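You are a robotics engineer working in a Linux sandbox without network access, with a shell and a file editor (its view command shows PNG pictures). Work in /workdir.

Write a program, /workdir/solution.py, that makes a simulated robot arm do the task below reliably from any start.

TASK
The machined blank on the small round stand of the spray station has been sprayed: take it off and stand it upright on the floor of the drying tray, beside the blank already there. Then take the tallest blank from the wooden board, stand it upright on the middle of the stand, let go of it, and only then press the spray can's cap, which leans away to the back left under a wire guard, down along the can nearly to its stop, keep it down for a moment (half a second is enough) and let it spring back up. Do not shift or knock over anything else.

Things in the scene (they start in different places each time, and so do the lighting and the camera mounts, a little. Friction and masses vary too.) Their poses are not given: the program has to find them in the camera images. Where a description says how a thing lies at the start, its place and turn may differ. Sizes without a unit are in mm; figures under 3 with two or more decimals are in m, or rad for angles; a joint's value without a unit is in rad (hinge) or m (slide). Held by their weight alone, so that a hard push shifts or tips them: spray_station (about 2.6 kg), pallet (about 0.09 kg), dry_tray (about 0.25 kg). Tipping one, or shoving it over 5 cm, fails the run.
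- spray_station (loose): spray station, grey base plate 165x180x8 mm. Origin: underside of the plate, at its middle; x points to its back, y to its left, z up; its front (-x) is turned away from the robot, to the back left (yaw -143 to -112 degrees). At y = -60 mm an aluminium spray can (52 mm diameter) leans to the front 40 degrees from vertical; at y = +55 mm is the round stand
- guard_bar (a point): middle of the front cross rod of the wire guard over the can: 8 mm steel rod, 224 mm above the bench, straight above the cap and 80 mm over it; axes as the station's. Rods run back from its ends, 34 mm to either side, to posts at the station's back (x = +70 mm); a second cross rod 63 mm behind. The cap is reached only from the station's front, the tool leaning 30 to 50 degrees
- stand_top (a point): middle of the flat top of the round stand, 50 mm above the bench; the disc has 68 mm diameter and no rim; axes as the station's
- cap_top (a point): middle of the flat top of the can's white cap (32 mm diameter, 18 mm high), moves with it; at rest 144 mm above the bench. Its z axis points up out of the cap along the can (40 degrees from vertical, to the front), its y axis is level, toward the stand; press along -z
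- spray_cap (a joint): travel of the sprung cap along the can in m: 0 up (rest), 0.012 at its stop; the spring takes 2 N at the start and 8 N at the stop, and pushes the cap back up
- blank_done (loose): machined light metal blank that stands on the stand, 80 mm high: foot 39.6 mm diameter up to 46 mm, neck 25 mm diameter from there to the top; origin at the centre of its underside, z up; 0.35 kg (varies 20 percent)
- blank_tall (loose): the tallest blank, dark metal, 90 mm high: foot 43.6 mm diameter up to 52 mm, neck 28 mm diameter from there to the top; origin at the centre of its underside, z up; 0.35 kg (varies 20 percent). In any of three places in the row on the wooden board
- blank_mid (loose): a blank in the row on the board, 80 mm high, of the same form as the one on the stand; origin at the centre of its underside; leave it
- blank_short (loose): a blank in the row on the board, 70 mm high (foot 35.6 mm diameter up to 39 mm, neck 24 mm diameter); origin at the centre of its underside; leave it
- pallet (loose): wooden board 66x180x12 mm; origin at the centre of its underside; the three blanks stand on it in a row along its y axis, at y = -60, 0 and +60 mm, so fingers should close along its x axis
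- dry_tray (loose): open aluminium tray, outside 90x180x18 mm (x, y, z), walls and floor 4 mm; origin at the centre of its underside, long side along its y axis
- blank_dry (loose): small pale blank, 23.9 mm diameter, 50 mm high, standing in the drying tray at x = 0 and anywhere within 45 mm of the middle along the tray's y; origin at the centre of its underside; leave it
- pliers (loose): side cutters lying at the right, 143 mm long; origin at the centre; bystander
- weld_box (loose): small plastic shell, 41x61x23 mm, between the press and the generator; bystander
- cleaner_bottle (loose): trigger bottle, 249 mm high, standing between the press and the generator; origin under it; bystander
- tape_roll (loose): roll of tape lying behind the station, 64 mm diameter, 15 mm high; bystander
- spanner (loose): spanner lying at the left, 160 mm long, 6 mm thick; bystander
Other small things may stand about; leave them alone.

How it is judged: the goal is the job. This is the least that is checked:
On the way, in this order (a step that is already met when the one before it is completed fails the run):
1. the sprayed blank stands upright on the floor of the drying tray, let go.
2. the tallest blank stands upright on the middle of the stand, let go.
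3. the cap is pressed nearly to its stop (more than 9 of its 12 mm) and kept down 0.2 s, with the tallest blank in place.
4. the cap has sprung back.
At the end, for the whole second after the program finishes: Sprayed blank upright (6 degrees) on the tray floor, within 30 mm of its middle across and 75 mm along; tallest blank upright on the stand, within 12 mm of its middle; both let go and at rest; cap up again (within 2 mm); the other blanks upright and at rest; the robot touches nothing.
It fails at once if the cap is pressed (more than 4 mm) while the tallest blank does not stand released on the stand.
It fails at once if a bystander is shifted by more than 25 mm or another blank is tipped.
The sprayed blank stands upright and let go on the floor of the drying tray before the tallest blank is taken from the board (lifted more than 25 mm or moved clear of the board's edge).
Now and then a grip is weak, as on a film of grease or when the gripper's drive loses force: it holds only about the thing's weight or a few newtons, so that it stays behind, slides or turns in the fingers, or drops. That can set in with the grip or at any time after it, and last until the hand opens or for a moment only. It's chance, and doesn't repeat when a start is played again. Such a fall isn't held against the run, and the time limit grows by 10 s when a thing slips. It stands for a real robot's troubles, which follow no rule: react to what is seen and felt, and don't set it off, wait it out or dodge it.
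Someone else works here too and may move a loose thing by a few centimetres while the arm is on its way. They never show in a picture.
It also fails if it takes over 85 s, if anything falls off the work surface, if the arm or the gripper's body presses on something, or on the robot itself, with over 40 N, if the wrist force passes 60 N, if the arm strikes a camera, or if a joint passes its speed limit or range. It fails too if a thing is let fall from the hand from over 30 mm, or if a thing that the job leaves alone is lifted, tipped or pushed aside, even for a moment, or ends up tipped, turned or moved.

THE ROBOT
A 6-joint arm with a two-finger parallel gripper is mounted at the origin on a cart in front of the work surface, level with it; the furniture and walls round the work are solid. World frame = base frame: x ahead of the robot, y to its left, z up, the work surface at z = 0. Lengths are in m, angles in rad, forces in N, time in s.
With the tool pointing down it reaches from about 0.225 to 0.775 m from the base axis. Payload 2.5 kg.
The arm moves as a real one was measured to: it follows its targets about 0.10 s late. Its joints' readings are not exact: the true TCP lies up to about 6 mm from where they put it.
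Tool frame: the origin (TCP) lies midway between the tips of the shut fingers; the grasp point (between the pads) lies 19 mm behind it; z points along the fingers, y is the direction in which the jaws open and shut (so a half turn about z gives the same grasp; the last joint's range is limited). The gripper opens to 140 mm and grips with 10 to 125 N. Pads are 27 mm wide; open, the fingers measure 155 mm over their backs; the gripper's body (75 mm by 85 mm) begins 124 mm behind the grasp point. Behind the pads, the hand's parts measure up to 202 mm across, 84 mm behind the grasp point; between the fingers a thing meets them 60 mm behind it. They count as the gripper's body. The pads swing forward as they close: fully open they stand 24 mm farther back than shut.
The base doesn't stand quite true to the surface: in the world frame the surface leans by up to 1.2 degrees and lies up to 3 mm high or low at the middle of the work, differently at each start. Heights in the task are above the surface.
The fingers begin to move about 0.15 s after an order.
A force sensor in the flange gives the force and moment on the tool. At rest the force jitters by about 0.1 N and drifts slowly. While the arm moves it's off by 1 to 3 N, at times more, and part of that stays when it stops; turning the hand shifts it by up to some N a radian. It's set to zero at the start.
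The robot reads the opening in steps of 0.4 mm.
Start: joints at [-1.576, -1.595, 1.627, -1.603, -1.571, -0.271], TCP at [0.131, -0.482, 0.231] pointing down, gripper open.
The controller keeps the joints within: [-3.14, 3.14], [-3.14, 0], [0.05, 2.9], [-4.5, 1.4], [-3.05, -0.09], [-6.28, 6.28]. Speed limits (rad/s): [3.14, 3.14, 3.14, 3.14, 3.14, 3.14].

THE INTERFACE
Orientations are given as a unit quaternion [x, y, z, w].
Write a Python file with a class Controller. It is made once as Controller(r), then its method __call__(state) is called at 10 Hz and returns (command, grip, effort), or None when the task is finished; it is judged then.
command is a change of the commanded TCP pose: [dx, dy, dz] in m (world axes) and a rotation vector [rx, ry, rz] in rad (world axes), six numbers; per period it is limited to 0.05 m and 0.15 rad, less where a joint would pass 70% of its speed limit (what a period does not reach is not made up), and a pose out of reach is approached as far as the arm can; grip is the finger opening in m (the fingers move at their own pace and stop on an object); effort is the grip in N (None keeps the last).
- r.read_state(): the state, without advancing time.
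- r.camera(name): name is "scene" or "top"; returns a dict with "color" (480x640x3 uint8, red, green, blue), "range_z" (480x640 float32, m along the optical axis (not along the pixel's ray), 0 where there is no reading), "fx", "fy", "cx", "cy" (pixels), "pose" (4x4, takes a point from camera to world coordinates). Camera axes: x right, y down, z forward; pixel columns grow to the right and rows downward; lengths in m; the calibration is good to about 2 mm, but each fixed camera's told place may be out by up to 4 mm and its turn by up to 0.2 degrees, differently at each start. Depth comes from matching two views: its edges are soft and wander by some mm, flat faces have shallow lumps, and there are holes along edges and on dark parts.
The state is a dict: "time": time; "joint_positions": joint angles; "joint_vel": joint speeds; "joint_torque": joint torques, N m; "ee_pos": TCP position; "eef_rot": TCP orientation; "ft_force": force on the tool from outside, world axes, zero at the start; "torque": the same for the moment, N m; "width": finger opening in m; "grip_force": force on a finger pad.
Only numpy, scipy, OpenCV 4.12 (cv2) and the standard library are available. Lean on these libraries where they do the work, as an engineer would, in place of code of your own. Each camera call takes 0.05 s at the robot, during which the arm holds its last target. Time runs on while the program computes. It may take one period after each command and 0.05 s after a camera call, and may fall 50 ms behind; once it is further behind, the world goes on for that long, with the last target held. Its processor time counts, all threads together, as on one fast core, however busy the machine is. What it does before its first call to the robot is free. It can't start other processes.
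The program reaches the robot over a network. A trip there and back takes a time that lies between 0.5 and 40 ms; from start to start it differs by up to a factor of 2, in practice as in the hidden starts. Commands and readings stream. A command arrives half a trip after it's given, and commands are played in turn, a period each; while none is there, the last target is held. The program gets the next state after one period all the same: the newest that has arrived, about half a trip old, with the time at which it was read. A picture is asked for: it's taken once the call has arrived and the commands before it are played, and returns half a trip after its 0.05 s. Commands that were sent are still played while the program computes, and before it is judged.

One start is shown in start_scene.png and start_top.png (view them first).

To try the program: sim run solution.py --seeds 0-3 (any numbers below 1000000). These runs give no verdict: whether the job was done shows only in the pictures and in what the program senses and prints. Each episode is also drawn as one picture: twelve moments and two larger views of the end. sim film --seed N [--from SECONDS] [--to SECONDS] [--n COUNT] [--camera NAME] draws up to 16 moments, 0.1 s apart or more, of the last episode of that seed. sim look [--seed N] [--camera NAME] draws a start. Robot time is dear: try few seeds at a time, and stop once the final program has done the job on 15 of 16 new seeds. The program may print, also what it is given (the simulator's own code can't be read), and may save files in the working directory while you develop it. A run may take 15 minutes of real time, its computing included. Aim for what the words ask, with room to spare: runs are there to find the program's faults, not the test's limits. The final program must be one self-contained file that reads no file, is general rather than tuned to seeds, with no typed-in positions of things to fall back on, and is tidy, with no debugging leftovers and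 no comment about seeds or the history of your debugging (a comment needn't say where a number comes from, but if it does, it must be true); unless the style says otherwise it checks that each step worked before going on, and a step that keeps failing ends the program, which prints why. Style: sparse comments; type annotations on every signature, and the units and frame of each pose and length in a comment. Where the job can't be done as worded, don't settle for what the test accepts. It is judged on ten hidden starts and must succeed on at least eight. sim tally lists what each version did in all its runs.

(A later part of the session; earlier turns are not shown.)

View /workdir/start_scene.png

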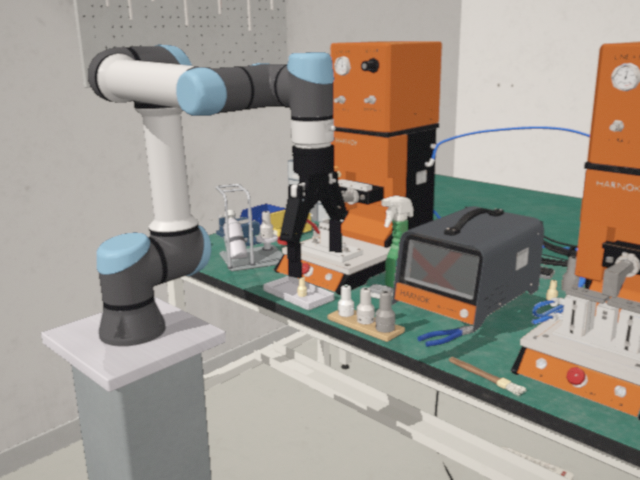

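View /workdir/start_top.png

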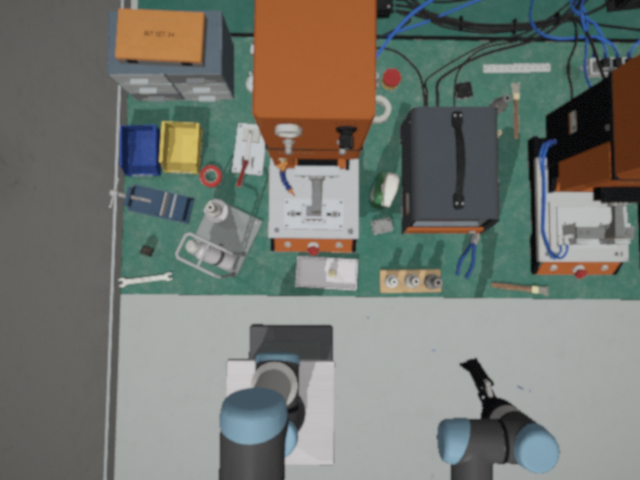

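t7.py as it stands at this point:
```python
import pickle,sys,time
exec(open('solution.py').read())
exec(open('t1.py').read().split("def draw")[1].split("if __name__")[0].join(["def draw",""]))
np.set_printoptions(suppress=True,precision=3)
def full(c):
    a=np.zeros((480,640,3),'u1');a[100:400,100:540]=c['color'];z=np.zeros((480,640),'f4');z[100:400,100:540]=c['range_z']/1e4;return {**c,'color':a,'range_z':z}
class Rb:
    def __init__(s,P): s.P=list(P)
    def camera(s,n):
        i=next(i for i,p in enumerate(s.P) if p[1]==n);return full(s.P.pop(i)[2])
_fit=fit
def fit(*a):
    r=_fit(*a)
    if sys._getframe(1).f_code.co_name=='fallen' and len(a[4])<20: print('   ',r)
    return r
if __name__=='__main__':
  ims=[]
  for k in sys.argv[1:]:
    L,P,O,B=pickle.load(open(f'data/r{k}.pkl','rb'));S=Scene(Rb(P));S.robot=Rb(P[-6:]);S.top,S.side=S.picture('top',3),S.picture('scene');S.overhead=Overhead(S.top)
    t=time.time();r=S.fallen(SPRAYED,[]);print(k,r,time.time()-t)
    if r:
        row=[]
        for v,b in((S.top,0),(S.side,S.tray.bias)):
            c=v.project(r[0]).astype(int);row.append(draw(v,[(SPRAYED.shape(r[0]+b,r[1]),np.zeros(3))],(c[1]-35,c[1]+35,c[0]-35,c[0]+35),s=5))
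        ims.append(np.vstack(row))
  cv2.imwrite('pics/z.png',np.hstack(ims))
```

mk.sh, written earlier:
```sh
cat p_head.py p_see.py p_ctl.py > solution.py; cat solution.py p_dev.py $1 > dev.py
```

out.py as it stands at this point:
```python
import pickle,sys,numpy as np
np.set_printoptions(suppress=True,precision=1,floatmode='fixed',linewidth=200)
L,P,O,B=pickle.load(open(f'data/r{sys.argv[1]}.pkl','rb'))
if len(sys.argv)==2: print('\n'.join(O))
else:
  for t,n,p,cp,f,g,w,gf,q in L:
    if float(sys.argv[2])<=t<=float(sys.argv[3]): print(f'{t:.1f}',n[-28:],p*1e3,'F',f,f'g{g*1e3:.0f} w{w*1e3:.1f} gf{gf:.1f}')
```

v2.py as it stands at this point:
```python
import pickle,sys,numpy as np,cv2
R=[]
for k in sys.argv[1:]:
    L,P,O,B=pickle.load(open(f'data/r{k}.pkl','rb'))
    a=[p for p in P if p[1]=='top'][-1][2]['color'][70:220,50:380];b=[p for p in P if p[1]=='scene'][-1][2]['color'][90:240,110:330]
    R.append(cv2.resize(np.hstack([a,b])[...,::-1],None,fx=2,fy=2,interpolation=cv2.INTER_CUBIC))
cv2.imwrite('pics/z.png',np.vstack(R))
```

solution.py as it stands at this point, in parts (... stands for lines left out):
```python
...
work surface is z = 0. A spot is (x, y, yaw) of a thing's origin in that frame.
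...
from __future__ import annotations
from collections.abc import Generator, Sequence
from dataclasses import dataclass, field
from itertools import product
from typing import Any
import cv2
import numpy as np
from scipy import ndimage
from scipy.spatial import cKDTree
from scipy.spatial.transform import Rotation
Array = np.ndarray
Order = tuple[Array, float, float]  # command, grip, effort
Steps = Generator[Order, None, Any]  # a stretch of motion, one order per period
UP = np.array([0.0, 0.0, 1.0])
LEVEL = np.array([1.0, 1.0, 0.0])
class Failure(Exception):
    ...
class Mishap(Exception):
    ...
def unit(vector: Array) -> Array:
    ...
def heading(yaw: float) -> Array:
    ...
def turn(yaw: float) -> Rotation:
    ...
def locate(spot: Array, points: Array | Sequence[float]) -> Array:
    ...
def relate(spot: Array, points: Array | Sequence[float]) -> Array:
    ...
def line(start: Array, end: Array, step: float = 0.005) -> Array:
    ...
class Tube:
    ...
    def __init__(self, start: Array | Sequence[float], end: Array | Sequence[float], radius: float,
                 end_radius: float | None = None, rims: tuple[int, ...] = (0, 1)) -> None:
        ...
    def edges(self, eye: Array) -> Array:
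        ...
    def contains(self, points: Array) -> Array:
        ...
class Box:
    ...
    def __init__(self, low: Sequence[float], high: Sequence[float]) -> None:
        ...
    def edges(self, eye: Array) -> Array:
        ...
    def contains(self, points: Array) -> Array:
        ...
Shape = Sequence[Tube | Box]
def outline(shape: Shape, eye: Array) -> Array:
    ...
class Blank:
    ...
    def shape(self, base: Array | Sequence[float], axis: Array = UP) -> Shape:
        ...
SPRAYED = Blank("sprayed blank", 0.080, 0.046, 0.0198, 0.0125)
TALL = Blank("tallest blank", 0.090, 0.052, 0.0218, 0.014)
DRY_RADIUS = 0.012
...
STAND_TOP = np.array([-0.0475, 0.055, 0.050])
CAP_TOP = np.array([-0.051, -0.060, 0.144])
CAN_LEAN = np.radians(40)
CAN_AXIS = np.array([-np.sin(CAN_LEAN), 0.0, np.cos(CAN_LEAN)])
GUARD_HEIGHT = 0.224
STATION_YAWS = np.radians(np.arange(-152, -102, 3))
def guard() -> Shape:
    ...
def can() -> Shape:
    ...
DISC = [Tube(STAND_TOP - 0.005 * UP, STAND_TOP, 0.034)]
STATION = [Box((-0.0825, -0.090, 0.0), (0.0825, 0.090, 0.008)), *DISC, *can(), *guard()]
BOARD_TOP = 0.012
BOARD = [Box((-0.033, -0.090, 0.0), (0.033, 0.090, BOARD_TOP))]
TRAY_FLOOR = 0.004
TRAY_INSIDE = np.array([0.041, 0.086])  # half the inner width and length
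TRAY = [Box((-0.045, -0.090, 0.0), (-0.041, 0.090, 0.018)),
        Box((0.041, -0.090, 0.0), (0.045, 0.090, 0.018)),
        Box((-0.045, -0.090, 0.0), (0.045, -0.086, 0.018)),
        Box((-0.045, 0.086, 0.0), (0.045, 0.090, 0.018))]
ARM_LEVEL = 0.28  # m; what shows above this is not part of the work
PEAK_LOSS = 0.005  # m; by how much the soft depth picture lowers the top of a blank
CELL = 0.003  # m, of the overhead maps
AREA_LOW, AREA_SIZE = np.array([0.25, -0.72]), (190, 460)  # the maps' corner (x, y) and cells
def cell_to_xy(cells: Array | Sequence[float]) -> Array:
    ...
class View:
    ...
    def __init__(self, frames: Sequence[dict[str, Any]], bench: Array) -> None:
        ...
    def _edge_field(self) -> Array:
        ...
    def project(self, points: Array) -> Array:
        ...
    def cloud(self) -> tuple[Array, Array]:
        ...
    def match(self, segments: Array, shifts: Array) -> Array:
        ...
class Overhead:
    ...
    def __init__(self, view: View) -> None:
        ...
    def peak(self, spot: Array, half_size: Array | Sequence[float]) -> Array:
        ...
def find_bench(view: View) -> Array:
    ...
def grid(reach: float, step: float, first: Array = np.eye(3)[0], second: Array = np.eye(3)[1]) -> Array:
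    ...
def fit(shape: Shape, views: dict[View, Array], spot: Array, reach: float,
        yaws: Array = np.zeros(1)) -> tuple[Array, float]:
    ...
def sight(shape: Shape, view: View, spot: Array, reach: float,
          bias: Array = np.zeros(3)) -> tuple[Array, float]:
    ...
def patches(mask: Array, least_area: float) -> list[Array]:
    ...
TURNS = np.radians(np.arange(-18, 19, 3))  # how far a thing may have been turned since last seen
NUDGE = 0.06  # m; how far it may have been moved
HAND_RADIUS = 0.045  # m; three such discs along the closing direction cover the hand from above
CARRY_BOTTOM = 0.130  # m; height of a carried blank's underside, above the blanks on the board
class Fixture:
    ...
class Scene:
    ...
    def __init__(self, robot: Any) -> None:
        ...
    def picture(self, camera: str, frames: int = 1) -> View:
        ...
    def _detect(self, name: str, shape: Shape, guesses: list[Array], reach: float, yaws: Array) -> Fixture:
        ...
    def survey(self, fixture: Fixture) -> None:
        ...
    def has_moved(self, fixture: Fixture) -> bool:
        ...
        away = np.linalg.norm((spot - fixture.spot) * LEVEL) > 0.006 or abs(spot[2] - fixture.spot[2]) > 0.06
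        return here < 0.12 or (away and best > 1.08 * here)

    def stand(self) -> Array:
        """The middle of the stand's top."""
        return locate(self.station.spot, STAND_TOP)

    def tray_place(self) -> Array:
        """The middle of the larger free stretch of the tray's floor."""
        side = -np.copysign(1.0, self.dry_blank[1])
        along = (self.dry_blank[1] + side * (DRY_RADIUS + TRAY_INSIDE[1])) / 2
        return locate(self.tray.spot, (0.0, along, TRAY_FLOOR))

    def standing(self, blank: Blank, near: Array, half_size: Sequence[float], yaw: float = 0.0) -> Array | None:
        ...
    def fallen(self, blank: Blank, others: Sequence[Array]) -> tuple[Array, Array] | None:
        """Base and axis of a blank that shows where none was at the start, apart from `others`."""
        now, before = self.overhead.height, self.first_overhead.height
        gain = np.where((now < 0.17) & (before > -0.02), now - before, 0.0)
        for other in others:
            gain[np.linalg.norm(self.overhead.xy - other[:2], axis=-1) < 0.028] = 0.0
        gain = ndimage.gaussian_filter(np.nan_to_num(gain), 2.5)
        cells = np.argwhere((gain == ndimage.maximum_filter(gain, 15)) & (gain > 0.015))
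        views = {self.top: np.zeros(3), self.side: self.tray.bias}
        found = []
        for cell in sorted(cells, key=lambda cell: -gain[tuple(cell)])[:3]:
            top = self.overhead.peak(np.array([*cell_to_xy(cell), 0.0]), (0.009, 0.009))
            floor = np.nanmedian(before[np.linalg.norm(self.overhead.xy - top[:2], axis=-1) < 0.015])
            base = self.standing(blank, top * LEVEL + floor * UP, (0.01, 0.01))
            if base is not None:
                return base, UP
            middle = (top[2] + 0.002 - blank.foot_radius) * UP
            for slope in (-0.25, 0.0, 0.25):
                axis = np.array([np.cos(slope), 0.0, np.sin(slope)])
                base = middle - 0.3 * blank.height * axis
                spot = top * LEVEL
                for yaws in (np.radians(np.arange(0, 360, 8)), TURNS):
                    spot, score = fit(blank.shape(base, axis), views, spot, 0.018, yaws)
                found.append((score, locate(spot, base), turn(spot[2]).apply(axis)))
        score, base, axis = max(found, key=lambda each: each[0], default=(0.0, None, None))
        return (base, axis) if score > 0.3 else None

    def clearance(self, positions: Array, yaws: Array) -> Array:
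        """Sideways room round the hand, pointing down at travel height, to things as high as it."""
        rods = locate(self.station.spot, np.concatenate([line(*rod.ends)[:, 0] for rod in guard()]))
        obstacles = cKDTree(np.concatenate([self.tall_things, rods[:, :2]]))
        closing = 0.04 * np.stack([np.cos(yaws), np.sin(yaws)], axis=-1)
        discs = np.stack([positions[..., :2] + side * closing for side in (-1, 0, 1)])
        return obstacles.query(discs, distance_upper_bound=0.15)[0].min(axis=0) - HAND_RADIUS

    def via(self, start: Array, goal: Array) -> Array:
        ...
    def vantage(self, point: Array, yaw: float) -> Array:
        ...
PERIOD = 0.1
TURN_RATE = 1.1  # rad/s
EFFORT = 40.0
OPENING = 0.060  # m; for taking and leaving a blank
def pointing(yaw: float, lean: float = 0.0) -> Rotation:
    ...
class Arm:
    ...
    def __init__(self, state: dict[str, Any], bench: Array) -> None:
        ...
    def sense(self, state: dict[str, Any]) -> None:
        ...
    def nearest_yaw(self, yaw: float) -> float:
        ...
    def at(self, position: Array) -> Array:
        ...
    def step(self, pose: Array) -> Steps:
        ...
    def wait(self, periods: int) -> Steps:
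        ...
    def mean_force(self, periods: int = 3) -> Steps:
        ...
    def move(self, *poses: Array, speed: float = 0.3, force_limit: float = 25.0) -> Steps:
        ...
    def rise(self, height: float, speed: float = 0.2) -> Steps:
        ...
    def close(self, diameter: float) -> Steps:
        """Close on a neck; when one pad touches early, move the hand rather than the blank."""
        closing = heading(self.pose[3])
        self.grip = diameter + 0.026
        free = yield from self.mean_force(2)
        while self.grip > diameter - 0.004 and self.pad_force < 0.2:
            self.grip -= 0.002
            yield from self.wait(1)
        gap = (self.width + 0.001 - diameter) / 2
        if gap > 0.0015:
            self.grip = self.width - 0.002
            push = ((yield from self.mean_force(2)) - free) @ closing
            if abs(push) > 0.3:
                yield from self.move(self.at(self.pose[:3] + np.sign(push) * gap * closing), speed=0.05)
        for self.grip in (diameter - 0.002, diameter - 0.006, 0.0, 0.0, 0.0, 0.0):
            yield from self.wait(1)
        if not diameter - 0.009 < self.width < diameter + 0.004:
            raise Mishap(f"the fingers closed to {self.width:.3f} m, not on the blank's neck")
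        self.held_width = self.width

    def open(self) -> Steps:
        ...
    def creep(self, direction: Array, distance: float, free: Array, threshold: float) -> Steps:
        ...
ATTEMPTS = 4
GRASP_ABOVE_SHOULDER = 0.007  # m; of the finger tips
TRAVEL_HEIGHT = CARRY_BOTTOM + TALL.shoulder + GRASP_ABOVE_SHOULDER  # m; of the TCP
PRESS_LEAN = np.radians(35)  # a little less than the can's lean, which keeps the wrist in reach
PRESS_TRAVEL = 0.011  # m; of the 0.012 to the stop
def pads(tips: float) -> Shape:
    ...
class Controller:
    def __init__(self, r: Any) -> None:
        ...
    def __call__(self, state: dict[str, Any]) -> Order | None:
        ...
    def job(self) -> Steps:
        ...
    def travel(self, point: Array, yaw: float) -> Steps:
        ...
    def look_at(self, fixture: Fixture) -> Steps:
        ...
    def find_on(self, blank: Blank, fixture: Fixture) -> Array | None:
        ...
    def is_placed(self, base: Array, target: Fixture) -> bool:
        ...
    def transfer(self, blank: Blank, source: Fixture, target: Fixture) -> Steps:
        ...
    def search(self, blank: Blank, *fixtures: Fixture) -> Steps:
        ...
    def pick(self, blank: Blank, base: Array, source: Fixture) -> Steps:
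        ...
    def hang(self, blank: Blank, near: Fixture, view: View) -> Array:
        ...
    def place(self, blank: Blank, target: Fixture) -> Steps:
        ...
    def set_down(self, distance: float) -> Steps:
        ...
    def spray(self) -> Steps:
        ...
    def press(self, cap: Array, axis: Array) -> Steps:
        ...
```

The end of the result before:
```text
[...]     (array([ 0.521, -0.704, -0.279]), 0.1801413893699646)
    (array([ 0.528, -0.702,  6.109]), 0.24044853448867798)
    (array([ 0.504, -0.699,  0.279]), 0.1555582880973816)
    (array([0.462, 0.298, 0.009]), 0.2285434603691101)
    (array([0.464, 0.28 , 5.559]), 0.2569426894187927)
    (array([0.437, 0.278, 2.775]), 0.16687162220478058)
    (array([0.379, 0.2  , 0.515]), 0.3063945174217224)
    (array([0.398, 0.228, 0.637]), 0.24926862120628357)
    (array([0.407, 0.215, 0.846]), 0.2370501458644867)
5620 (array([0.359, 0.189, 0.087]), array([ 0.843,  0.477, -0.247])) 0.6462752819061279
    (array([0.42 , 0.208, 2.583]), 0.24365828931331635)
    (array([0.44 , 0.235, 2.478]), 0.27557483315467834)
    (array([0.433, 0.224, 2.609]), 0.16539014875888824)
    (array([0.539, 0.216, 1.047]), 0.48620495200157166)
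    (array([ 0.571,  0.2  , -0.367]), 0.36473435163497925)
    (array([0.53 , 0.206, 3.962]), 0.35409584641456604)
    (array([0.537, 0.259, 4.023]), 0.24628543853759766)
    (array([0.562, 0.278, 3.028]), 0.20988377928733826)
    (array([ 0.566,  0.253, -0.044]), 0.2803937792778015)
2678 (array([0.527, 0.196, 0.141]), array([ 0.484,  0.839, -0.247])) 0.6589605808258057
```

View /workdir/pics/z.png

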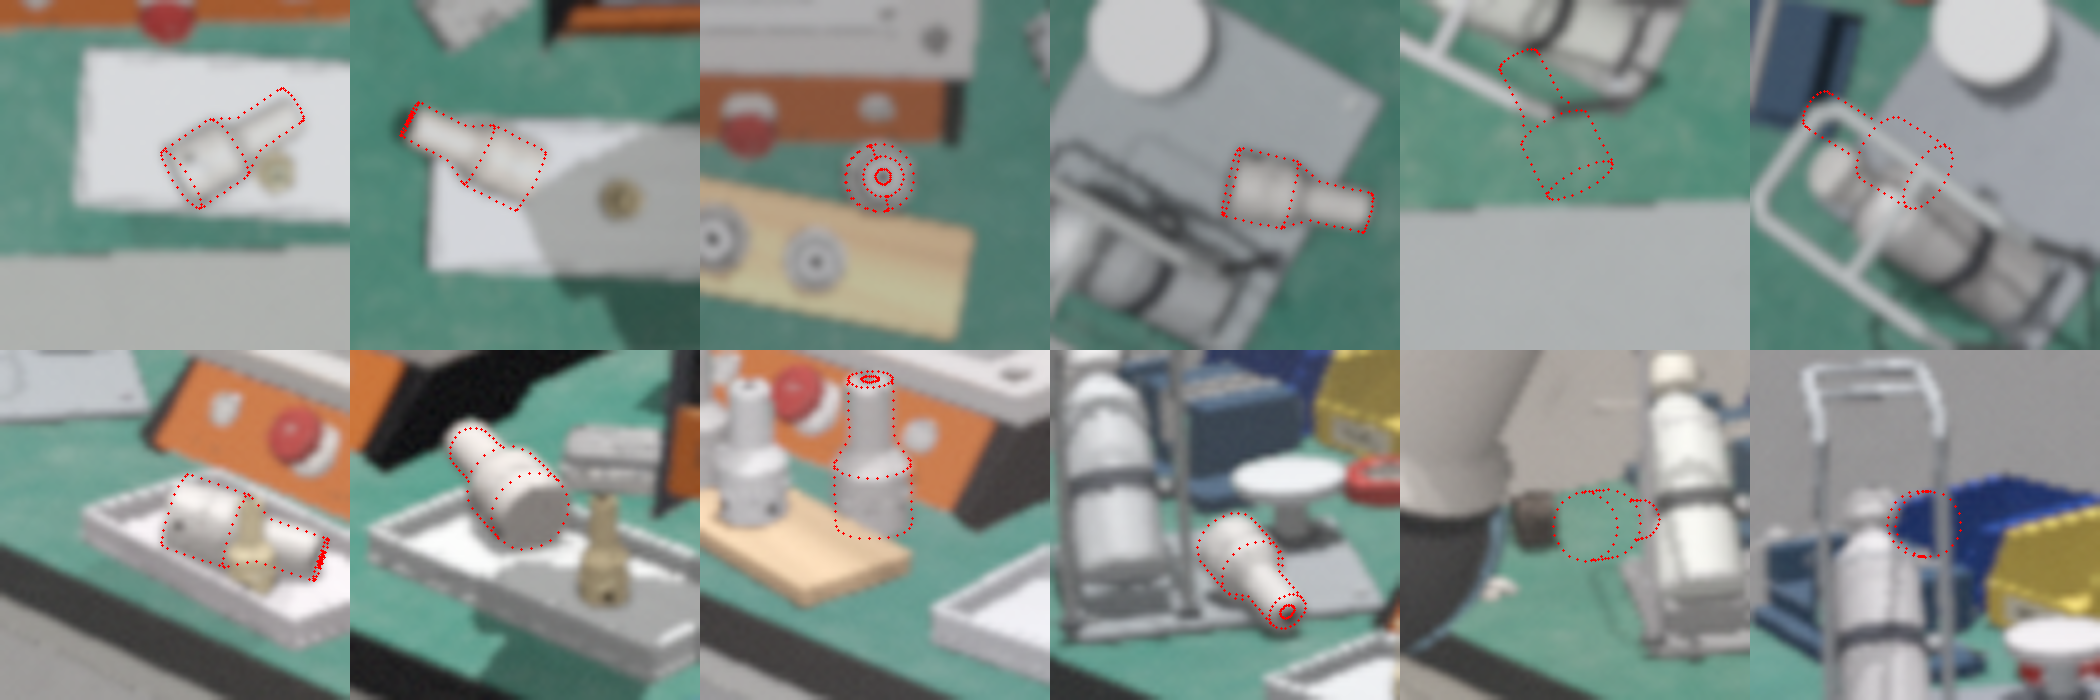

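```bash
cd /workdir; python3 - <<'E'
s=open('p_ctl.py').read()
def rep(a,b):
    global s
    assert s.count(a)==1,(a,s.count(a));s=s.replace(a,b)
rep('''        gain = np.where((now < 0.17) & (before > -0.02), now - before, 0.0)
        for other in others:
            gain[np.linalg.norm(self.overhead.xy - other[:2], axis=-1) < 0.028] = 0.0
        gain = ndimage.gaussian_filter(np.nan_to_num(gain), 2.5)
''','''        unclear = ndimage.binary_dilation((now > 0.17) | (before > 0.17) | (before < -0.03), iterations=4)
        unclear |= cKDTree(np.array([*self.guard_rods(), *others])[:, :2]).query(self.overhead.xy)[0] < 0.028
        gain = ndimage.median_filter(np.nan_to_num(np.where(unclear, 0.0, now - before)), 7)
        gain = ndimage.gaussian_filter(gain, 2.0)
''')
rep("for slope in (-0.25, 0.0, 0.25):","for slope in (-0.2, 0.0, 0.2):")
rep('''        rods = locate(self.station.spot, np.concatenate([line(*rod.ends)[:, 0] for rod in guard()]))
        obstacles = cKDTree(np.concatenate([self.tall_things, rods[:, :2]]))
''','''        obstacles = cKDTree(np.concatenate([self.tall_things, self.guard_rods()[:, :2]]))
''')
rep('''    def tray_place(self''','''    def guard_rods(self) -> Array:
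        return locate(self.station.spot, np.concatenate([line(*rod.ends)[:, 0] for rod in guard()]))

    def tray_place(self''')
open('p_ctl.py','w').write(s)
E
sh mk.sh; python3 t7.py 9756 7003 6277 9087 5620 2678
cat > inj_piv.py <<'E'

_C2=Controller
class Controller(_C2):
    def job(s):
        scene=s.scene=Scene(s.robot);arm=s.arm=Arm(s.robot.read_state(),scene.bench);b=SPRAYED
        yield from s.pick(b,s.find_on(b,scene.station),scene.station)
        p=locate(scene.station.spot,(.045,.05,0))
        yield from arm.rise(.13);yield from arm.move(arm.at([*p[:2],.13]),arm.at([*p[:2],.085]))
        ps=arm.pose.copy();ps[4]=0.7*np.sign(np.cos(ps[3]-scene.station.spot[2]));ps[:3]-=.0*UP
        ps[2]=.075
        yield from arm.move(ps,speed=.1)
        yield from arm.open();yield from arm.wait(5)
        ps=ps.copy();ps[2]=.19;ps[4]=0;yield from arm.move(ps)
        yield from s.look_at(scene.station)
        base,axis=scene.fallen(b,[]);print('fallen',base*1e3,axis*10)
        neck=base+(b.height-.009)*axis+scene.station.aim;yaw=np.arctan2(axis[1],axis[0])+np.pi/2
        yield from s.travel(neck,yaw);arm.grip=.045
        yield from arm.rise(neck[2]+.03);yield from arm.move(arm.at(neck+.004*UP),speed=.05,force_limit=8)
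        free=yield from arm.mean_force(2)
        if (yield from arm.creep(-UP,.014,free,2.5)):
            print('touched',arm.position*1e3);yield from arm.move(arm.at(arm.position+.002*UP))
        yield from arm.close(.025);arm.held_width=None;scene.picture('scene')
        arm.grip=arm.width+.002
        yield from arm.wait(3)
        def servo(): arm.grip+=np.clip((arm.pad_force-3.5)*.00004,-.0002,.0004)
        for _ in range(10): servo();yield from arm.wait(1)
        for i in range(22):
            servo();yield from arm.step(arm.at(arm.pose[:3]+.004*UP))
            if i%6==5: scene.picture('scene')
        yield from arm.wait(3);scene.picture('scene');arm.grip=0;yield from arm.wait(5);scene.picture('scene')
E
sh mk.sh inj_piv.py; sim run dev.py --seeds 4-5
```

```text
    (array([ 0.48 , -0.729,  6.292]), 0.1726076453924179)
    (array([ 0.479, -0.726, -0.052]), 0.16237157583236694)
    (array([ 0.506, -0.728,  6.074]), 0.1653222292661667)
    (array([ 0.392, -0.116,  5.245]), 0.4559149742126465)
    (array([ 0.392, -0.117,  5.236]), 0.37532365322113037)
    (array([ 0.381, -0.116,  3.997]), 0.27640801668167114)
    (array([ 0.376, -0.146,  4.547]), 0.21943412721157074)
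    (array([ 0.373, -0.15 ,  4.459]), 0.2605969309806824)
    (array([ 0.393, -0.159,  4.52 ]), 0.2347739338874817)
9756 (array([ 0.38 , -0.096,  0.03 ]), array([ 0.497, -0.844, -0.199])) 0.6780974864959717
    (array([ 0.506, -0.714,  2.033]), 0.17957401275634766)
    (array([ 0.46 , -0.734,  2.138]), 0.16457149386405945)
    (array([ 0.478, -0.736,  3.648]), 0.11933235079050064)
    (array([ 0.454, -0.324,  1.004]), 0.32498234510421753)
    (array([ 0.458, -0.319,  1.073]), 0.5513194799423218)
    (array([ 0.458, -0.32 ,  1.161]), 0.5953984260559082)
    (array([ 0.483, -0.691,  5.803]), 0.13330581784248352)
    (array([ 0.485, -0.673,  6.144]), 0.1739356964826584)
    (array([ 0.487, -0.669,  6.144]), 0.14078286290168762)
7003 (array([ 0.449, -0.341,  0.023]), array([0.391, 0.899, 0.199])) 0.6539692878723145
6277 (array([ 0.454, -0.171,  0.001]), array([0., 0., 1.])) 0.09146523475646973
    (array([ 0.474, -0.715, -0.035]), 0.17874111235141754)
    (array([ 0.502, -0.718, -0.244]), 0.2142738252878189)
    (array([ 0.474, -0.733,  6.082]), 0.14627127349376678)
    (array([0.461, 0.128, 4.451]), 0.4350343346595764)
    (array([0.461, 0.127, 4.416]), 0.38858887553215027)
    (array([0.468, 0.15 , 4.04 ]), 0.2685277462005615)
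9087 (array([0.467, 0.15 , 0.036]), array([-0.254, -0.947, -0.199])) 0.44359683990478516
    (array([ 0.493, -0.716,  5.917]), 0.19061371684074402)
    (array([ 0.494, -0.721,  6.117]), 0.20451787114143372)
    (array([ 0.497, -0.718,  6.1  ]), 0.2150268405675888)
    (array([ 0.397, -0.413,  5.402]), 0.3464154005050659)
    (array([ 0.387, -0.41 ,  3.831]), 0.45814651250839233)
    (array([ 0.386, -0.411,  3.831]), 0.45857617259025574)
5620 (array([ 0.404, -0.396,  0.021]), array([-0.756, -0.623,  0.199])) 0.45305776596069336
    (array([ 0.476, -0.239,  5.838]), 0.5857198238372803)
    (array([ 0.476, -0.24 ,  5.829]), 0.6897822618484497)
    (array([ 0.48 , -0.241,  5.838]), 0.5397017002105713)
    (array([ 0.579, -0.294,  0.096]), 0.37116557359695435)
    (array([ 0.574, -0.301,  4.939]), 0.3191879987716675)
    (array([ 0.58 , -0.288,  3.176]), 0.3801628649234772)
2678 (array([ 0.454, -0.229,  0.021]), array([ 0.899, -0.438,  0.   ])) 0.4509565830230713
seed 4: stopped at 11.30 s: the arm or the gripper's body pressed on something with over 40 N (gripper body/arm wrist3 on spray_station_c12) (11.3 s, 0.42 s of it while the program computed)
  peaks (forces smoothed over 0.04 s; joint_speed as a share of its limit): {'wrist_N': 31.49, 'joint_speed': 0.46}
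seed 5: stopped at 11.70 s: the arm or the gripper's body pressed on something with over 40 N (gripper body/arm wrist3 on spray_station_c12) (11.7 s, 0.33 s of it while the program computed)
  peaks (forces smoothed over 0.04 s; joint_speed as a share of its limit): {'wrist_N': 30.65, 'joint_speed': 0.56}
seed 4 drawn, picture: /workdir/pics/film_38_4.png
seed 5 drawn, picture: /workdir/pics/film_38_5.png
2 run
```

```bash
cd /workdir; sed -i 's/ps\[4\]=0.7\*/ps[4]=-0.7*/; s/(.045,.05,0)/(.05,.055,0)/; s/ps\[2\]=.075/ps[2]=.07/' inj_piv.py; sh mk.sh inj_piv.py; sim run dev.py --seeds 4
cat > v3.py <<'E'
import pickle,sys,numpy as np,cv2
L,P,O,B=pickle.load(open(f'data/r{sys.argv[1]}.pkl','rb'));n=int(sys.argv[2]);R=[]
for t,_,c in [p for p in P if p[1]=='scene'][-n:]:
    p=min(L,key=lambda l:abs(l[0]-t))[2];q=(p-c['pose'][:3,3])@c['pose'][:3,:3];u,v=int(q[0]/q[2]*c['fx']+c['cx']-100),int(q[1]/q[2]*c['fy']+c['cy']-100)
    im=cv2.resize(c['color'][v-20:v+45,u-30:u+30,::-1],None,fx=5,fy=5,interpolation=cv2.INTER_CUBIC);cv2.putText(im,f'{t:.1f}',(3,15),0,.5,(0,0,255));R.append(im)
cv2.imwrite('pics/z.png',np.hstack(R))
E
python3 v3.py 9756 7; python3 out.py 9756 20 40 | tail -75
```

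View /workdir/pics/z.png

```text
seed 4: stopped at 11.37 s: the arm or the gripper's body pressed on something with over 40 N (arm wrist2 on press_one_c11) (11.37 s, 0.53 s of it while the program computed)
  peaks (forces smoothed over 0.04 s; joint_speed as a share of its limit): {'wrist_N': 11.88, 'joint_speed': 0.33}
seed 4 drawn, picture: /workdir/pics/film_39_4.png
1 run
```

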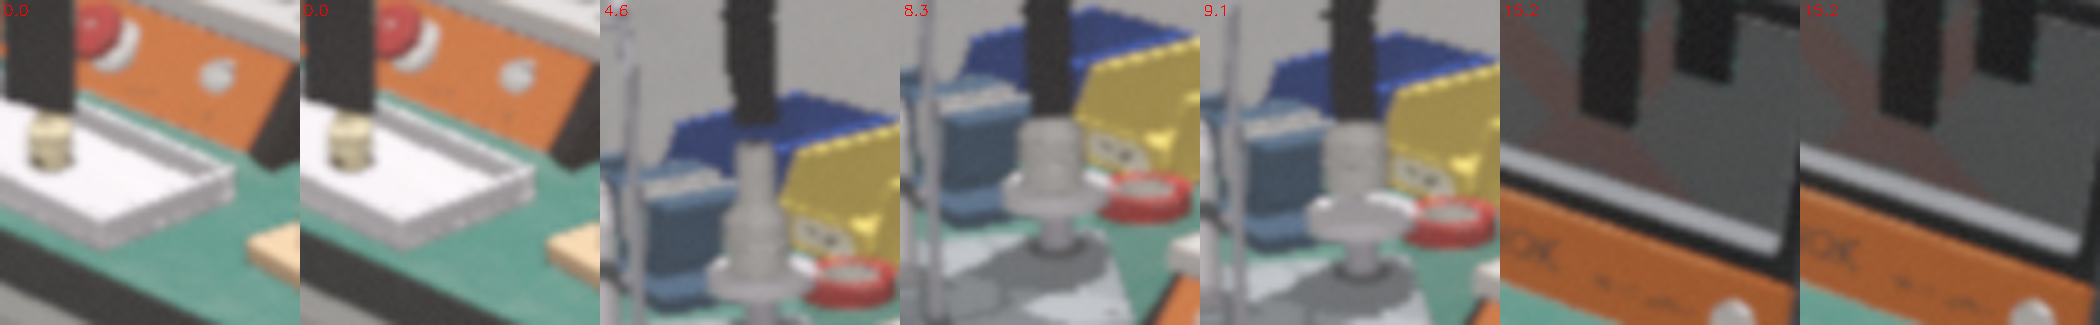

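```bash
cd /workdir; python3 - <<'E'
s=open('inj_piv.py').read()
a=s.index("        p=locate(");b=s.index("        yield from s.look_at")
s=s[:a]+'''        p=locate(scene.station.spot,(-.003,.06,0))
        yield from arm.move(arm.at([*p[:2],.112]),speed=.1)
        yield from arm.open();yield from arm.wait(5)
'''+s[b:]
open('inj_piv.py','w').write(s)
E
sh mk.sh inj_piv.py; sim run dev.py --seeds 4;python3 v3.py 9756 7; python3 out.py 9756 16 40 | tail -75
```

View /workdir/pics/z.png

```text
seed 4: ran (19.31 s, 0.67 s of it while the program computed)
  peaks (forces smoothed over 0.04 s; joint_speed as a share of its limit): {'wrist_N': 24.36, 'joint_speed': 0.42}
  printed:
     13.0 fallen [502.1 107.5  30.4] [-5.4 -8.4  0.0]
     17.8 Stopped: the hand knocked against something.
    id 9756 min elbow 1.46
seed 4 drawn, picture: /workdir/pics/film_40_4.png
1 run
16.0 rise/move [463.6  47.9 137.9] F [-1.0  2.9 -0.4] g45 w45.0 gf0.0
16.1 rise/move [463.6  47.9 119.6] F [-0.2  3.4 -0.3] g45 w45.0 gf0.0
16.2 rise/move [463.6  47.9 101.2] F [-0.9  3.9  0.6] g45 w45.0 gf0.0
16.3 rise/move [463.5  47.9  83.2] F [-0.6  3.4 -0.7] g45 w45.0 gf0.0
16.4 rise/move [463.2  47.9  69.7] F [-0.6  3.6 -0.5] g45 w45.0 gf0.0
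16.5 rise/move [463.1  47.9  62.3] F [-0.2  3.3 -0.7] g45 w45.0 gf0.0
16.6 move [463.3  47.9  60.5] F [0.1 3.4 0.2] g45 w45.0 gf0.0
16.7 move [463.4  47.9  60.2] F [-0.2  3.5  0.4] g45 w45.0 gf0.0
16.8 move [463.5  47.9  59.1] F [-0.7  3.5  0.9] g45 w45.0 gf0.0
16.9 move [463.5  47.9  56.5] F [-0.4  3.6  0.9] g45 w45.0 gf0.0
17.0 move [463.4  47.9  52.6] F [0.1 3.7 0.7] g45 w45.0 gf0.0
17.1 move [463.4  47.9  48.3] F [-0.9  3.4  0.4] g45 w45.0 gf0.0
17.2 move [463.4  47.9  44.0] F [-0.1  3.1  0.4] g45 w45.0 gf0.0
17.3 move [463.4  47.9  39.8] F [0.1 4.0 0.9] g45 w45.0 gf0.0
17.4 move [463.5  47.9  36.7] F [-2.4  3.5 10.0] g45 w45.0 gf4.2
17.5 move [464.1  47.7  35.9] F [-9.7  4.6 25.3] g45 w45.0 gf11.7
17.6 move [463.8  47.8  36.5] F [-4.8  3.8 10.7] g45 w45.0 gf5.2
17.7 move [463.4  47.9  38.3] F [-0.0  3.8 -0.6] g45 w45.0 gf0.0
17.8  [463.4  47.9  42.1] F [-0.4  3.2  0.1] g45 w45.0 gf0.0
```

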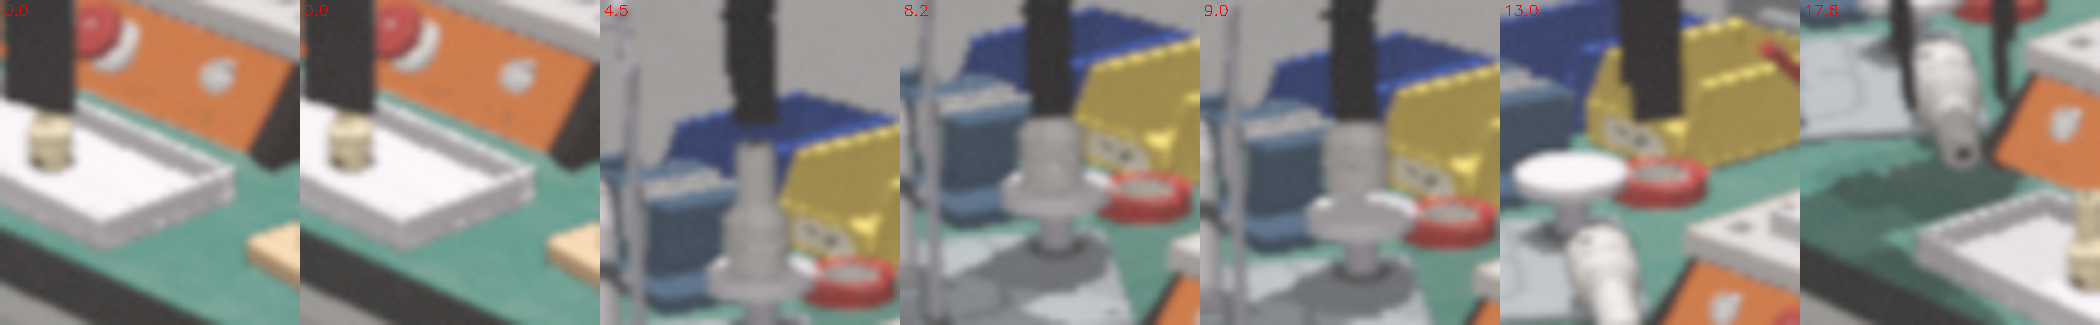

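```bash
cd /workdir; sed -i 's/(-.003,.06,0)/(-.008,.045,0)/; s/arm.grip=.045/arm.grip=.041/' inj_piv.py; sed -i 's/yield from arm.close(.025);/yield from arm.close(.025);/' inj_piv.py; sed -i 's/self.grip = diameter + 0.026/self.grip = min(self.grip, diameter + 0.026)/' p_ctl.py; sh mk.sh inj_piv.py; sim run dev.py --seeds 7;python3 v3.py 9087 7; python3 out.py 9087 16 40 | tail -65
```

View /workdir/pics/z.png

```text
seed 7: ran (27.64 s, 0.91 s of it while the program computed)
  peaks (forces smoothed over 0.04 s; joint_speed as a share of its limit): {'wrist_N': 16.95, 'joint_speed': 0.3}
  printed:
     13.3 fallen [483.3  69.2  25.1] [-7.2 -6.6 -2.0]
     19.0 touched [428.7  25.2   8.4]
    id 9087 min elbow 1.52
seed 7 drawn, picture: /workdir/pics/film_41_7.png
1 run
19.2 move [429.0  25.1   8.5] F [-4.8 -0.0  5.2] g41 w40.8 gf2.7
19.3 move [428.6  25.2   9.0] F [-5.2 -0.1  0.2] g41 w40.8 gf0.0
19.4 move [428.7  25.2  10.0] F [-5.1  0.4  0.2] g41 w40.8 gf0.0
19.5 close/mean_force [428.7  25.2  10.4] F [-5.0  0.4 -0.2] g41 w40.8 gf0.0
19.6 close/mean_force [428.7  25.2  10.4] F [-5.0  0.4 -0.2] g41 w40.8 gf0.0
19.7 close/wait [428.7  25.2  10.4] F [-5.2  0.6 -0.3] g39 w40.8 gf0.0
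19.8 close/wait [428.7  25.2  10.4] F [-5.4  0.4 -0.5] g37 w40.8 gf0.0
19.9 close/wait [428.7  25.2  10.4] F [-5.0  0.4 -0.3] g35 w40.1 gf0.0
20.0 close/wait [428.7  25.2  10.4] F [-5.1  0.3 -0.3] g33 w38.2 gf0.0
20.1 close/wait [428.7  25.2  10.4] F [-5.0  0.3 -0.1] g31 w36.3 gf0.0
20.2 close/wait [428.7  25.2  10.4] F [-5.1  0.3 -0.2] g29 w34.0 gf0.0
20.3 close/wait [428.7  25.2  10.4] F [-5.1  0.4 -0.5] g27 w32.1 gf0.0
20.4 close/wait [428.7  25.2  10.4] F [-5.1  0.3 -0.2] g25 w30.2 gf0.0
20.5 close/wait [428.7  25.2  10.4] F [-5.3  0.4 -0.2] g23 w28.0 gf0.0
20.6 close/wait [428.7  25.2  10.4] F [-5.0  0.1 -0.2] g21 w26.1 gf0.0
20.7 close/wait [428.7  25.2  10.4] F [-5.3  0.4 -0.0] g23 w24.2 gf0.3
20.8 close/wait [428.6  25.3  10.3] F [-7.7  2.5  1.4] g19 w22.3 gf1.7
20.9 close/wait [428.6  25.3  10.3] F [-5.3  0.1 -0.1] g0 w21.9 gf0.1
21.0 close/wait [428.7  25.2  10.4] F [-5.6  0.6  0.3] g0 w21.9 gf0.5
21.1 close/wait [428.6  25.3  10.4] F [-6.8  1.0  3.0] g0 w18.5 gf18.2
21.2 close/wait [428.7  25.3  10.5] F [-6.5  1.2  2.7] g0 w16.6 gf35.8
21.3 wait [428.7  25.3  10.5] F [-6.7  1.2  2.7] g19 w16.6 gf35.8
21.5 wait [428.7  25.3  10.5] F [-6.6  1.4  2.5] g19 w16.6 gf35.8
21.6 wait [428.7  25.3  10.5] F [-5.4  1.5 -0.8] g19 w17.4 gf24.5
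21.7 wait [428.6  25.3  10.4] F [-6.5  1.4  2.0] g19 w18.9 gf15.3
21.8 wait [428.6  25.3  10.4] F [-6.5  1.5  1.9] g19 w18.9 gf15.3
21.9 wait [428.6  25.3  10.4] F [-6.3  1.5  1.3] g20 w18.9 gf13.6
22.0 wait [428.6  25.3  10.4] F [-6.4  1.4  1.1] g20 w19.3 gf10.7
22.1 wait [428.6  25.3  10.4] F [-6.1  1.3  0.7] g20 w19.7 gf8.0
22.2 wait [428.6  25.3  10.4] F [-6.1  1.4  0.8] g20 w20.0 gf6.0
22.3 wait [428.6  25.3  10.4] F [-6.2  1.7  0.6] g20 w20.4 gf4.8
22.4 wait [428.6  25.3  10.4] F [-6.2  1.3  0.8] g20 w20.4 gf4.1
22.5 wait [428.6  25.3  10.4] F [-6.3  1.7  0.7] g20 w20.4 gf3.8
22.6 wait [428.6  25.3  10.4] F [-6.3  1.6  0.9] g20 w20.4 gf3.6
22.7  [428.6  25.3  10.4] F [-6.1  1.5  0.7] g20 w20.4 gf3.5
22.8  [428.5  25.4  10.5] F [-5.1  1.5 -1.6] g20 w20.4 gf2.8
22.9  [428.5  25.2  13.2] F [-5.1  0.8 -0.0] g20 w20.4 gf0.0
23.0  [428.7  25.2  17.2] F [-5.6 -0.3 -0.1] g20 w20.4 gf0.0
23.1  [428.7  25.2  21.2] F [-5.4  0.3 -0.6] g20 w20.4 gf0.0
23.2  [428.7  25.2  25.2] F [-5.2  0.3 -0.4] g20 w20.4 gf0.0
23.3  [428.7  25.2  29.2] F [-5.0  0.1 -0.5] g20 w20.0 gf0.0
23.5  [428.7  25.2  34.4] F [-5.7  0.4 -1.2] g20 w20.0 gf0.0
23.6  [428.6  25.2  37.3] F [-5.4  0.1 -0.3] g19 w20.0 gf0.0
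23.7  [428.7  25.2  41.2] F [-5.0 -0.5  0.0] g19 w19.7 gf0.0
23.8  [428.7  25.2  45.1] F [-4.6  0.3 -0.5] g19 w19.7 gf0.0
23.9  [428.7  25.2  49.2] F [-5.1  0.3 -1.1] g19 w19.3 gf0.0
24.0  [428.7  25.2  53.2] F [-5.4  0.2 -0.8] g19 w19.3 gf0.0
24.2  [428.7  25.2  58.5] F [-4.9  0.4 -0.7] g19 w18.9 gf0.0
24.3  [428.6  25.2  61.3] F [-4.9  0.2 -0.1] g19 w18.9 gf0.0
24.4  [428.7  25.2  65.2] F [-5.0 -0.2  0.1] g19 w18.9 gf0.0
24.5  [428.7  25.2  69.2] F [-5.5 -0.5 -0.4] g18 w18.9 gf0.0
24.6  [428.7  25.2  73.2] F [-5.5  0.3 -0.1] g18 w18.5 gf0.0
24.7  [428.7  25.2  77.2] F [-5.2 -0.1  0.0] g18 w18.5 gf0.0
24.9  [428.7  25.2  82.5] F [-5.0  0.2 -0.4] g18 w18.1 gf0.0
25.0  [428.6  25.2  85.3] F [-4.9  0.2 -0.1] g18 w18.1 gf0.0
25.1  [428.7  25.2  89.1] F [-5.8  0.0 -0.6] g18 w18.1 gf0.0
25.2 wait [428.7  25.2  93.2] F [-5.5  0.3 -0.6] g18 w17.8 gf0.0
25.3 wait [428.7  25.2  97.0] F [-5.2  0.3  0.9] g18 w17.8 gf0.0
25.4 wait [428.8  25.2  98.3] F [-4.9  0.4  0.1] g18 w17.8 gf0.0
25.5 wait [428.7  25.2  98.4] F [-5.1  0.3 -0.1] g0 w17.8 gf0.0
25.6 wait [428.7  25.2  98.4] F [-5.1  0.2  0.1] g0 w17.8 gf0.0
25.8 wait [428.7  25.2  98.4] F [-4.9  0.3  0.2] g0 w16.6 gf0.0
25.9 wait [428.7  25.2  98.4] F [-4.8  0.3  0.3] g0 w0.4 gf0.0
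25.9 wait [428.7  25.2  98.4] F [-5.2  0.2  0.2] g0 w0.0 gf0.0
26.1  [428.7  25.2  98.4] F [-5.0  0.2  0.3] g0 w0.0 gf0.0
```

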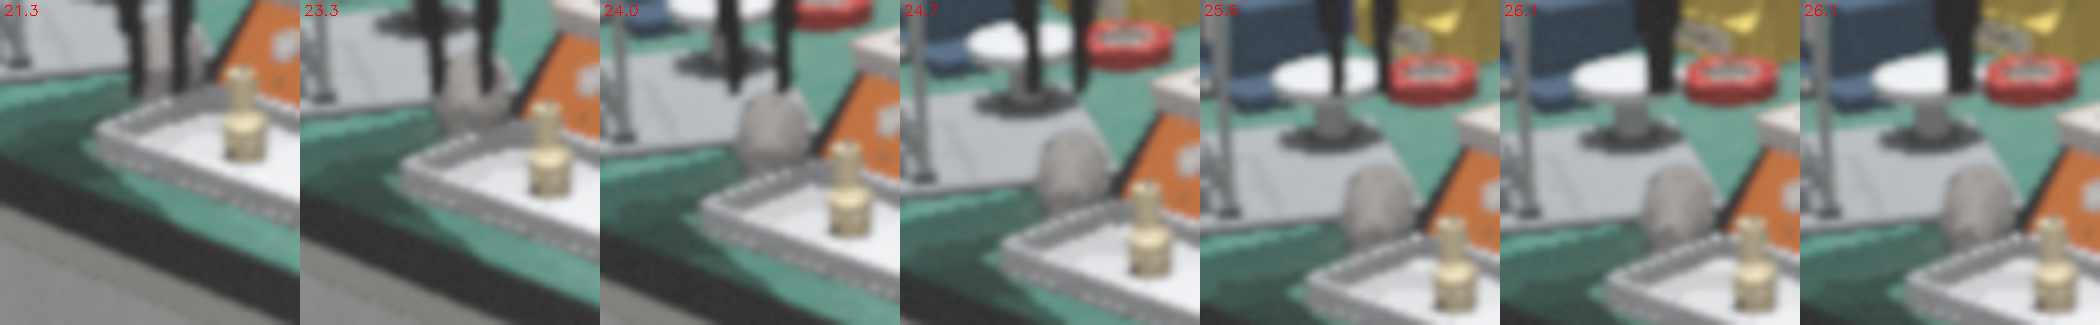

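```bash
cd /workdir; python3 - <<'E'
s=open('inj_piv.py').read()
a=s.index("        p=locate(");b=s.index("        yield from s.look_at")
s=s[:a]+'''        yield from s.travel(np.array([.385,.13,0]),0.);yield from arm.rise(.065);yield from s.set_down(.03)
        yield from arm.move(arm.at([.385,.17,.07]));arm.grip=0;yield from arm.wait(5)
        yield from arm.move(arm.at([.385,.115,.07]),speed=.08);arm.grip=.06;yield from arm.wait(5)
'''+s[b:]
s=s.replace("yield from s.look_at(scene.station)","yield from s.travel(np.array([.41,-.2,0]),0.);scene.survey(scene.station)")
s=s.replace("arm.position+.002*UP","arm.position+.001*UP").replace("-3.5)*.00004","-4.)*.00004")
open('inj_piv.py','w').write(s)
E
sh mk.sh inj_piv.py; sim run dev.py --seeds 10;python3 v3.py 9136 7; python3 out.py 9136 16 60 | tail -55
```

View /workdir/pics/z.png

```text
seed 10: ran (35.47 s, 0.64 s of it while the program computed)
  peaks (forces smoothed over 0.04 s; joint_speed as a share of its limit): {'wrist_N': 13.73, 'joint_speed': 0.49}
  printed:
     20.9 fallen [388.7  94.7  -0.1] [ 0.0  0.0 10.0]
    id 9136 min elbow 1.36
seed 10 drawn, picture: /workdir/pics/film_42_10.png
1 run
28.0 close/wait [386.1  94.4  60.5] F [3.3 1.8 0.3] g29 w34.0 gf0.0
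28.1 close/wait [386.1  94.3  60.5] F [3.4 1.6 0.3] g27 w32.1 gf0.0
28.2 close/wait [386.1  94.3  60.5] F [3.2 1.7 0.3] g25 w30.2 gf0.0
28.3 close/wait [386.1  94.4  60.5] F [3.3 1.3 0.3] g23 w28.0 gf0.0
28.4 close/wait [386.1  94.4  60.5] F [3.2 1.7 0.5] g21 w26.1 gf0.0
28.5 close/wait [386.1  94.3  60.5] F [3.5 1.7 0.4] g23 w24.2 gf0.0
28.6 close/wait [386.1  94.4  60.5] F [3.1 2.2 3.2] g19 w22.3 gf7.5
28.7 close/wait [386.2  94.4  60.6] F [ 3.7  1.8 -1.2] g0 w22.3 gf8.1
28.8 close/wait [386.1  94.4  60.5] F [2.9 2.4 3.3] g0 w22.3 gf8.0
28.9 close/wait [386.3  94.4  60.7] F [2.0 2.7 6.4] g0 w20.0 gf40.2
29.0 close/wait [386.3  94.4  60.7] F [2.1 2.4 5.2] g0 w20.0 gf39.6
29.1 wait [386.3  94.4  60.7] F [2.2 2.1 5.0] g22 w20.0 gf39.6
29.3 wait [386.3  94.4  60.7] F [2.3 2.4 5.2] g22 w20.0 gf39.6
29.4 wait [386.3  94.4  60.7] F [ 3.9  2.1 -1.8] g22 w20.8 gf26.0
29.5 wait [386.2  94.4  60.6] F [3.8 1.8 1.0] g22 w22.3 gf9.3
29.6 wait [386.2  94.4  60.6] F [3.5 1.9 1.0] g22 w22.3 gf9.3
29.7 wait [386.2  94.4  60.5] F [3.6 1.9 0.6] g23 w22.3 gf8.4
29.8 wait [386.2  94.4  60.5] F [3.4 1.9 0.4] g23 w22.3 gf6.3
29.9 wait [386.2  94.4  60.5] F [3.6 2.0 0.4] g23 w22.7 gf4.6
30.0 wait [386.2  94.4  60.5] F [3.6 1.9 0.4] g23 w22.7 gf3.5
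30.1 wait [386.2  94.4  60.5] F [3.5 1.9 0.3] g23 w22.7 gf3.0
30.2 wait [386.2  94.4  60.5] F [4.0 2.0 0.2] g23 w22.7 gf2.9
30.3 wait [386.2  94.4  60.5] F [3.6 1.8 0.4] g23 w22.7 gf2.9
30.4 wait [386.2  94.4  60.5] F [3.6 1.9 0.4] g23 w22.7 gf3.0
30.5  [386.2  94.4  60.5] F [3.6 1.9 0.5] g23 w22.7 gf3.2
30.6  [386.0  94.4  60.6] F [ 3.3  1.6 -3.1] g22 w22.7 gf3.2
30.7  [385.8  94.4  63.1] F [ 3.3  2.0 -3.5] g22 w22.7 gf3.5
30.8  [385.9  94.4  67.0] F [ 3.4  1.1 -3.7] g22 w22.7 gf3.7
30.9  [385.9  94.4  71.0] F [ 3.5  1.7 -3.5] g22 w22.7 gf3.9
31.0  [385.9  94.4  75.0] F [ 3.2  2.0 -3.5] g22 w22.7 gf4.0
31.1  [385.9  94.4  79.0] F [ 3.6  1.9 -4.0] g22 w22.7 gf4.0
31.3  [385.9  94.4  84.3] F [ 3.5  1.5 -4.5] g22 w22.7 gf4.0
31.4  [385.8  94.4  87.1] F [ 3.6  2.2 -4.0] g22 w22.7 gf4.1
31.5  [385.9  94.4  91.0] F [ 3.3  1.6 -3.6] g22 w22.7 gf4.1
31.6  [385.9  94.4  95.0] F [ 3.0  1.5 -3.5] g22 w22.7 gf4.1
31.7  [385.9  94.4  99.0] F [ 3.7  1.7 -3.8] g22 w22.7 gf4.1
31.8  [385.9  94.4 103.0] F [ 3.8  1.3 -3.7] g22 w22.7 gf4.1
32.0  [385.9  94.4 108.3] F [ 3.8  1.4 -4.3] g22 w22.7 gf4.0
32.1  [385.8  94.4 111.1] F [ 3.4  1.3 -3.7] g22 w22.7 gf4.1
32.2  [385.9  94.4 115.0] F [ 3.2  1.2 -4.0] g22 w22.7 gf4.1
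32.3  [385.9  94.4 119.0] F [ 3.0  1.1 -3.7] g22 w22.7 gf4.1
32.4  [385.9  94.4 123.0] F [ 3.1  1.3 -4.1] g22 w22.7 gf4.1
32.5  [385.9  94.4 127.0] F [ 3.4  1.6 -3.9] g22 w22.7 gf4.1
32.7  [385.9  94.4 132.3] F [ 3.4  1.6 -4.2] g22 w22.7 gf4.0
32.8  [385.8  94.4 135.1] F [ 3.6  1.5 -3.8] g22 w22.7 gf4.1
32.9  [385.9  94.4 139.0] F [ 3.5  1.5 -3.6] g22 w22.7 gf4.1
33.0 wait [385.9  94.4 143.0] F [ 3.6  1.0 -3.4] g22 w22.7 gf4.1
33.1 wait [386.0  94.4 146.9] F [ 3.2  1.6 -2.8] g22 w22.7 gf4.1
33.2 wait [386.0  94.4 148.2] F [ 3.1  1.3 -3.8] g22 w22.7 gf4.1
33.3 wait [385.9  94.4 148.2] F [ 2.9  1.4 -3.7] g0 w22.7 gf4.1
33.5 wait [385.9  94.4 148.3] F [ 2.8  1.6 -3.6] g0 w22.7 gf4.1
33.6 wait [385.9  94.4 148.2] F [ 3.4  1.4 -3.9] g0 w21.9 gf11.6
33.7 wait [385.9  94.4 148.2] F [ 3.2  1.4 -3.8] g0 w19.7 gf40.5
33.8 wait [385.9  94.4 148.2] F [ 3.0  1.3 -3.8] g0 w19.7 gf40.5
33.9  [385.9  94.4 148.2] F [ 3.3  1.5 -3.8] g0 w19.7 gf40.5
```

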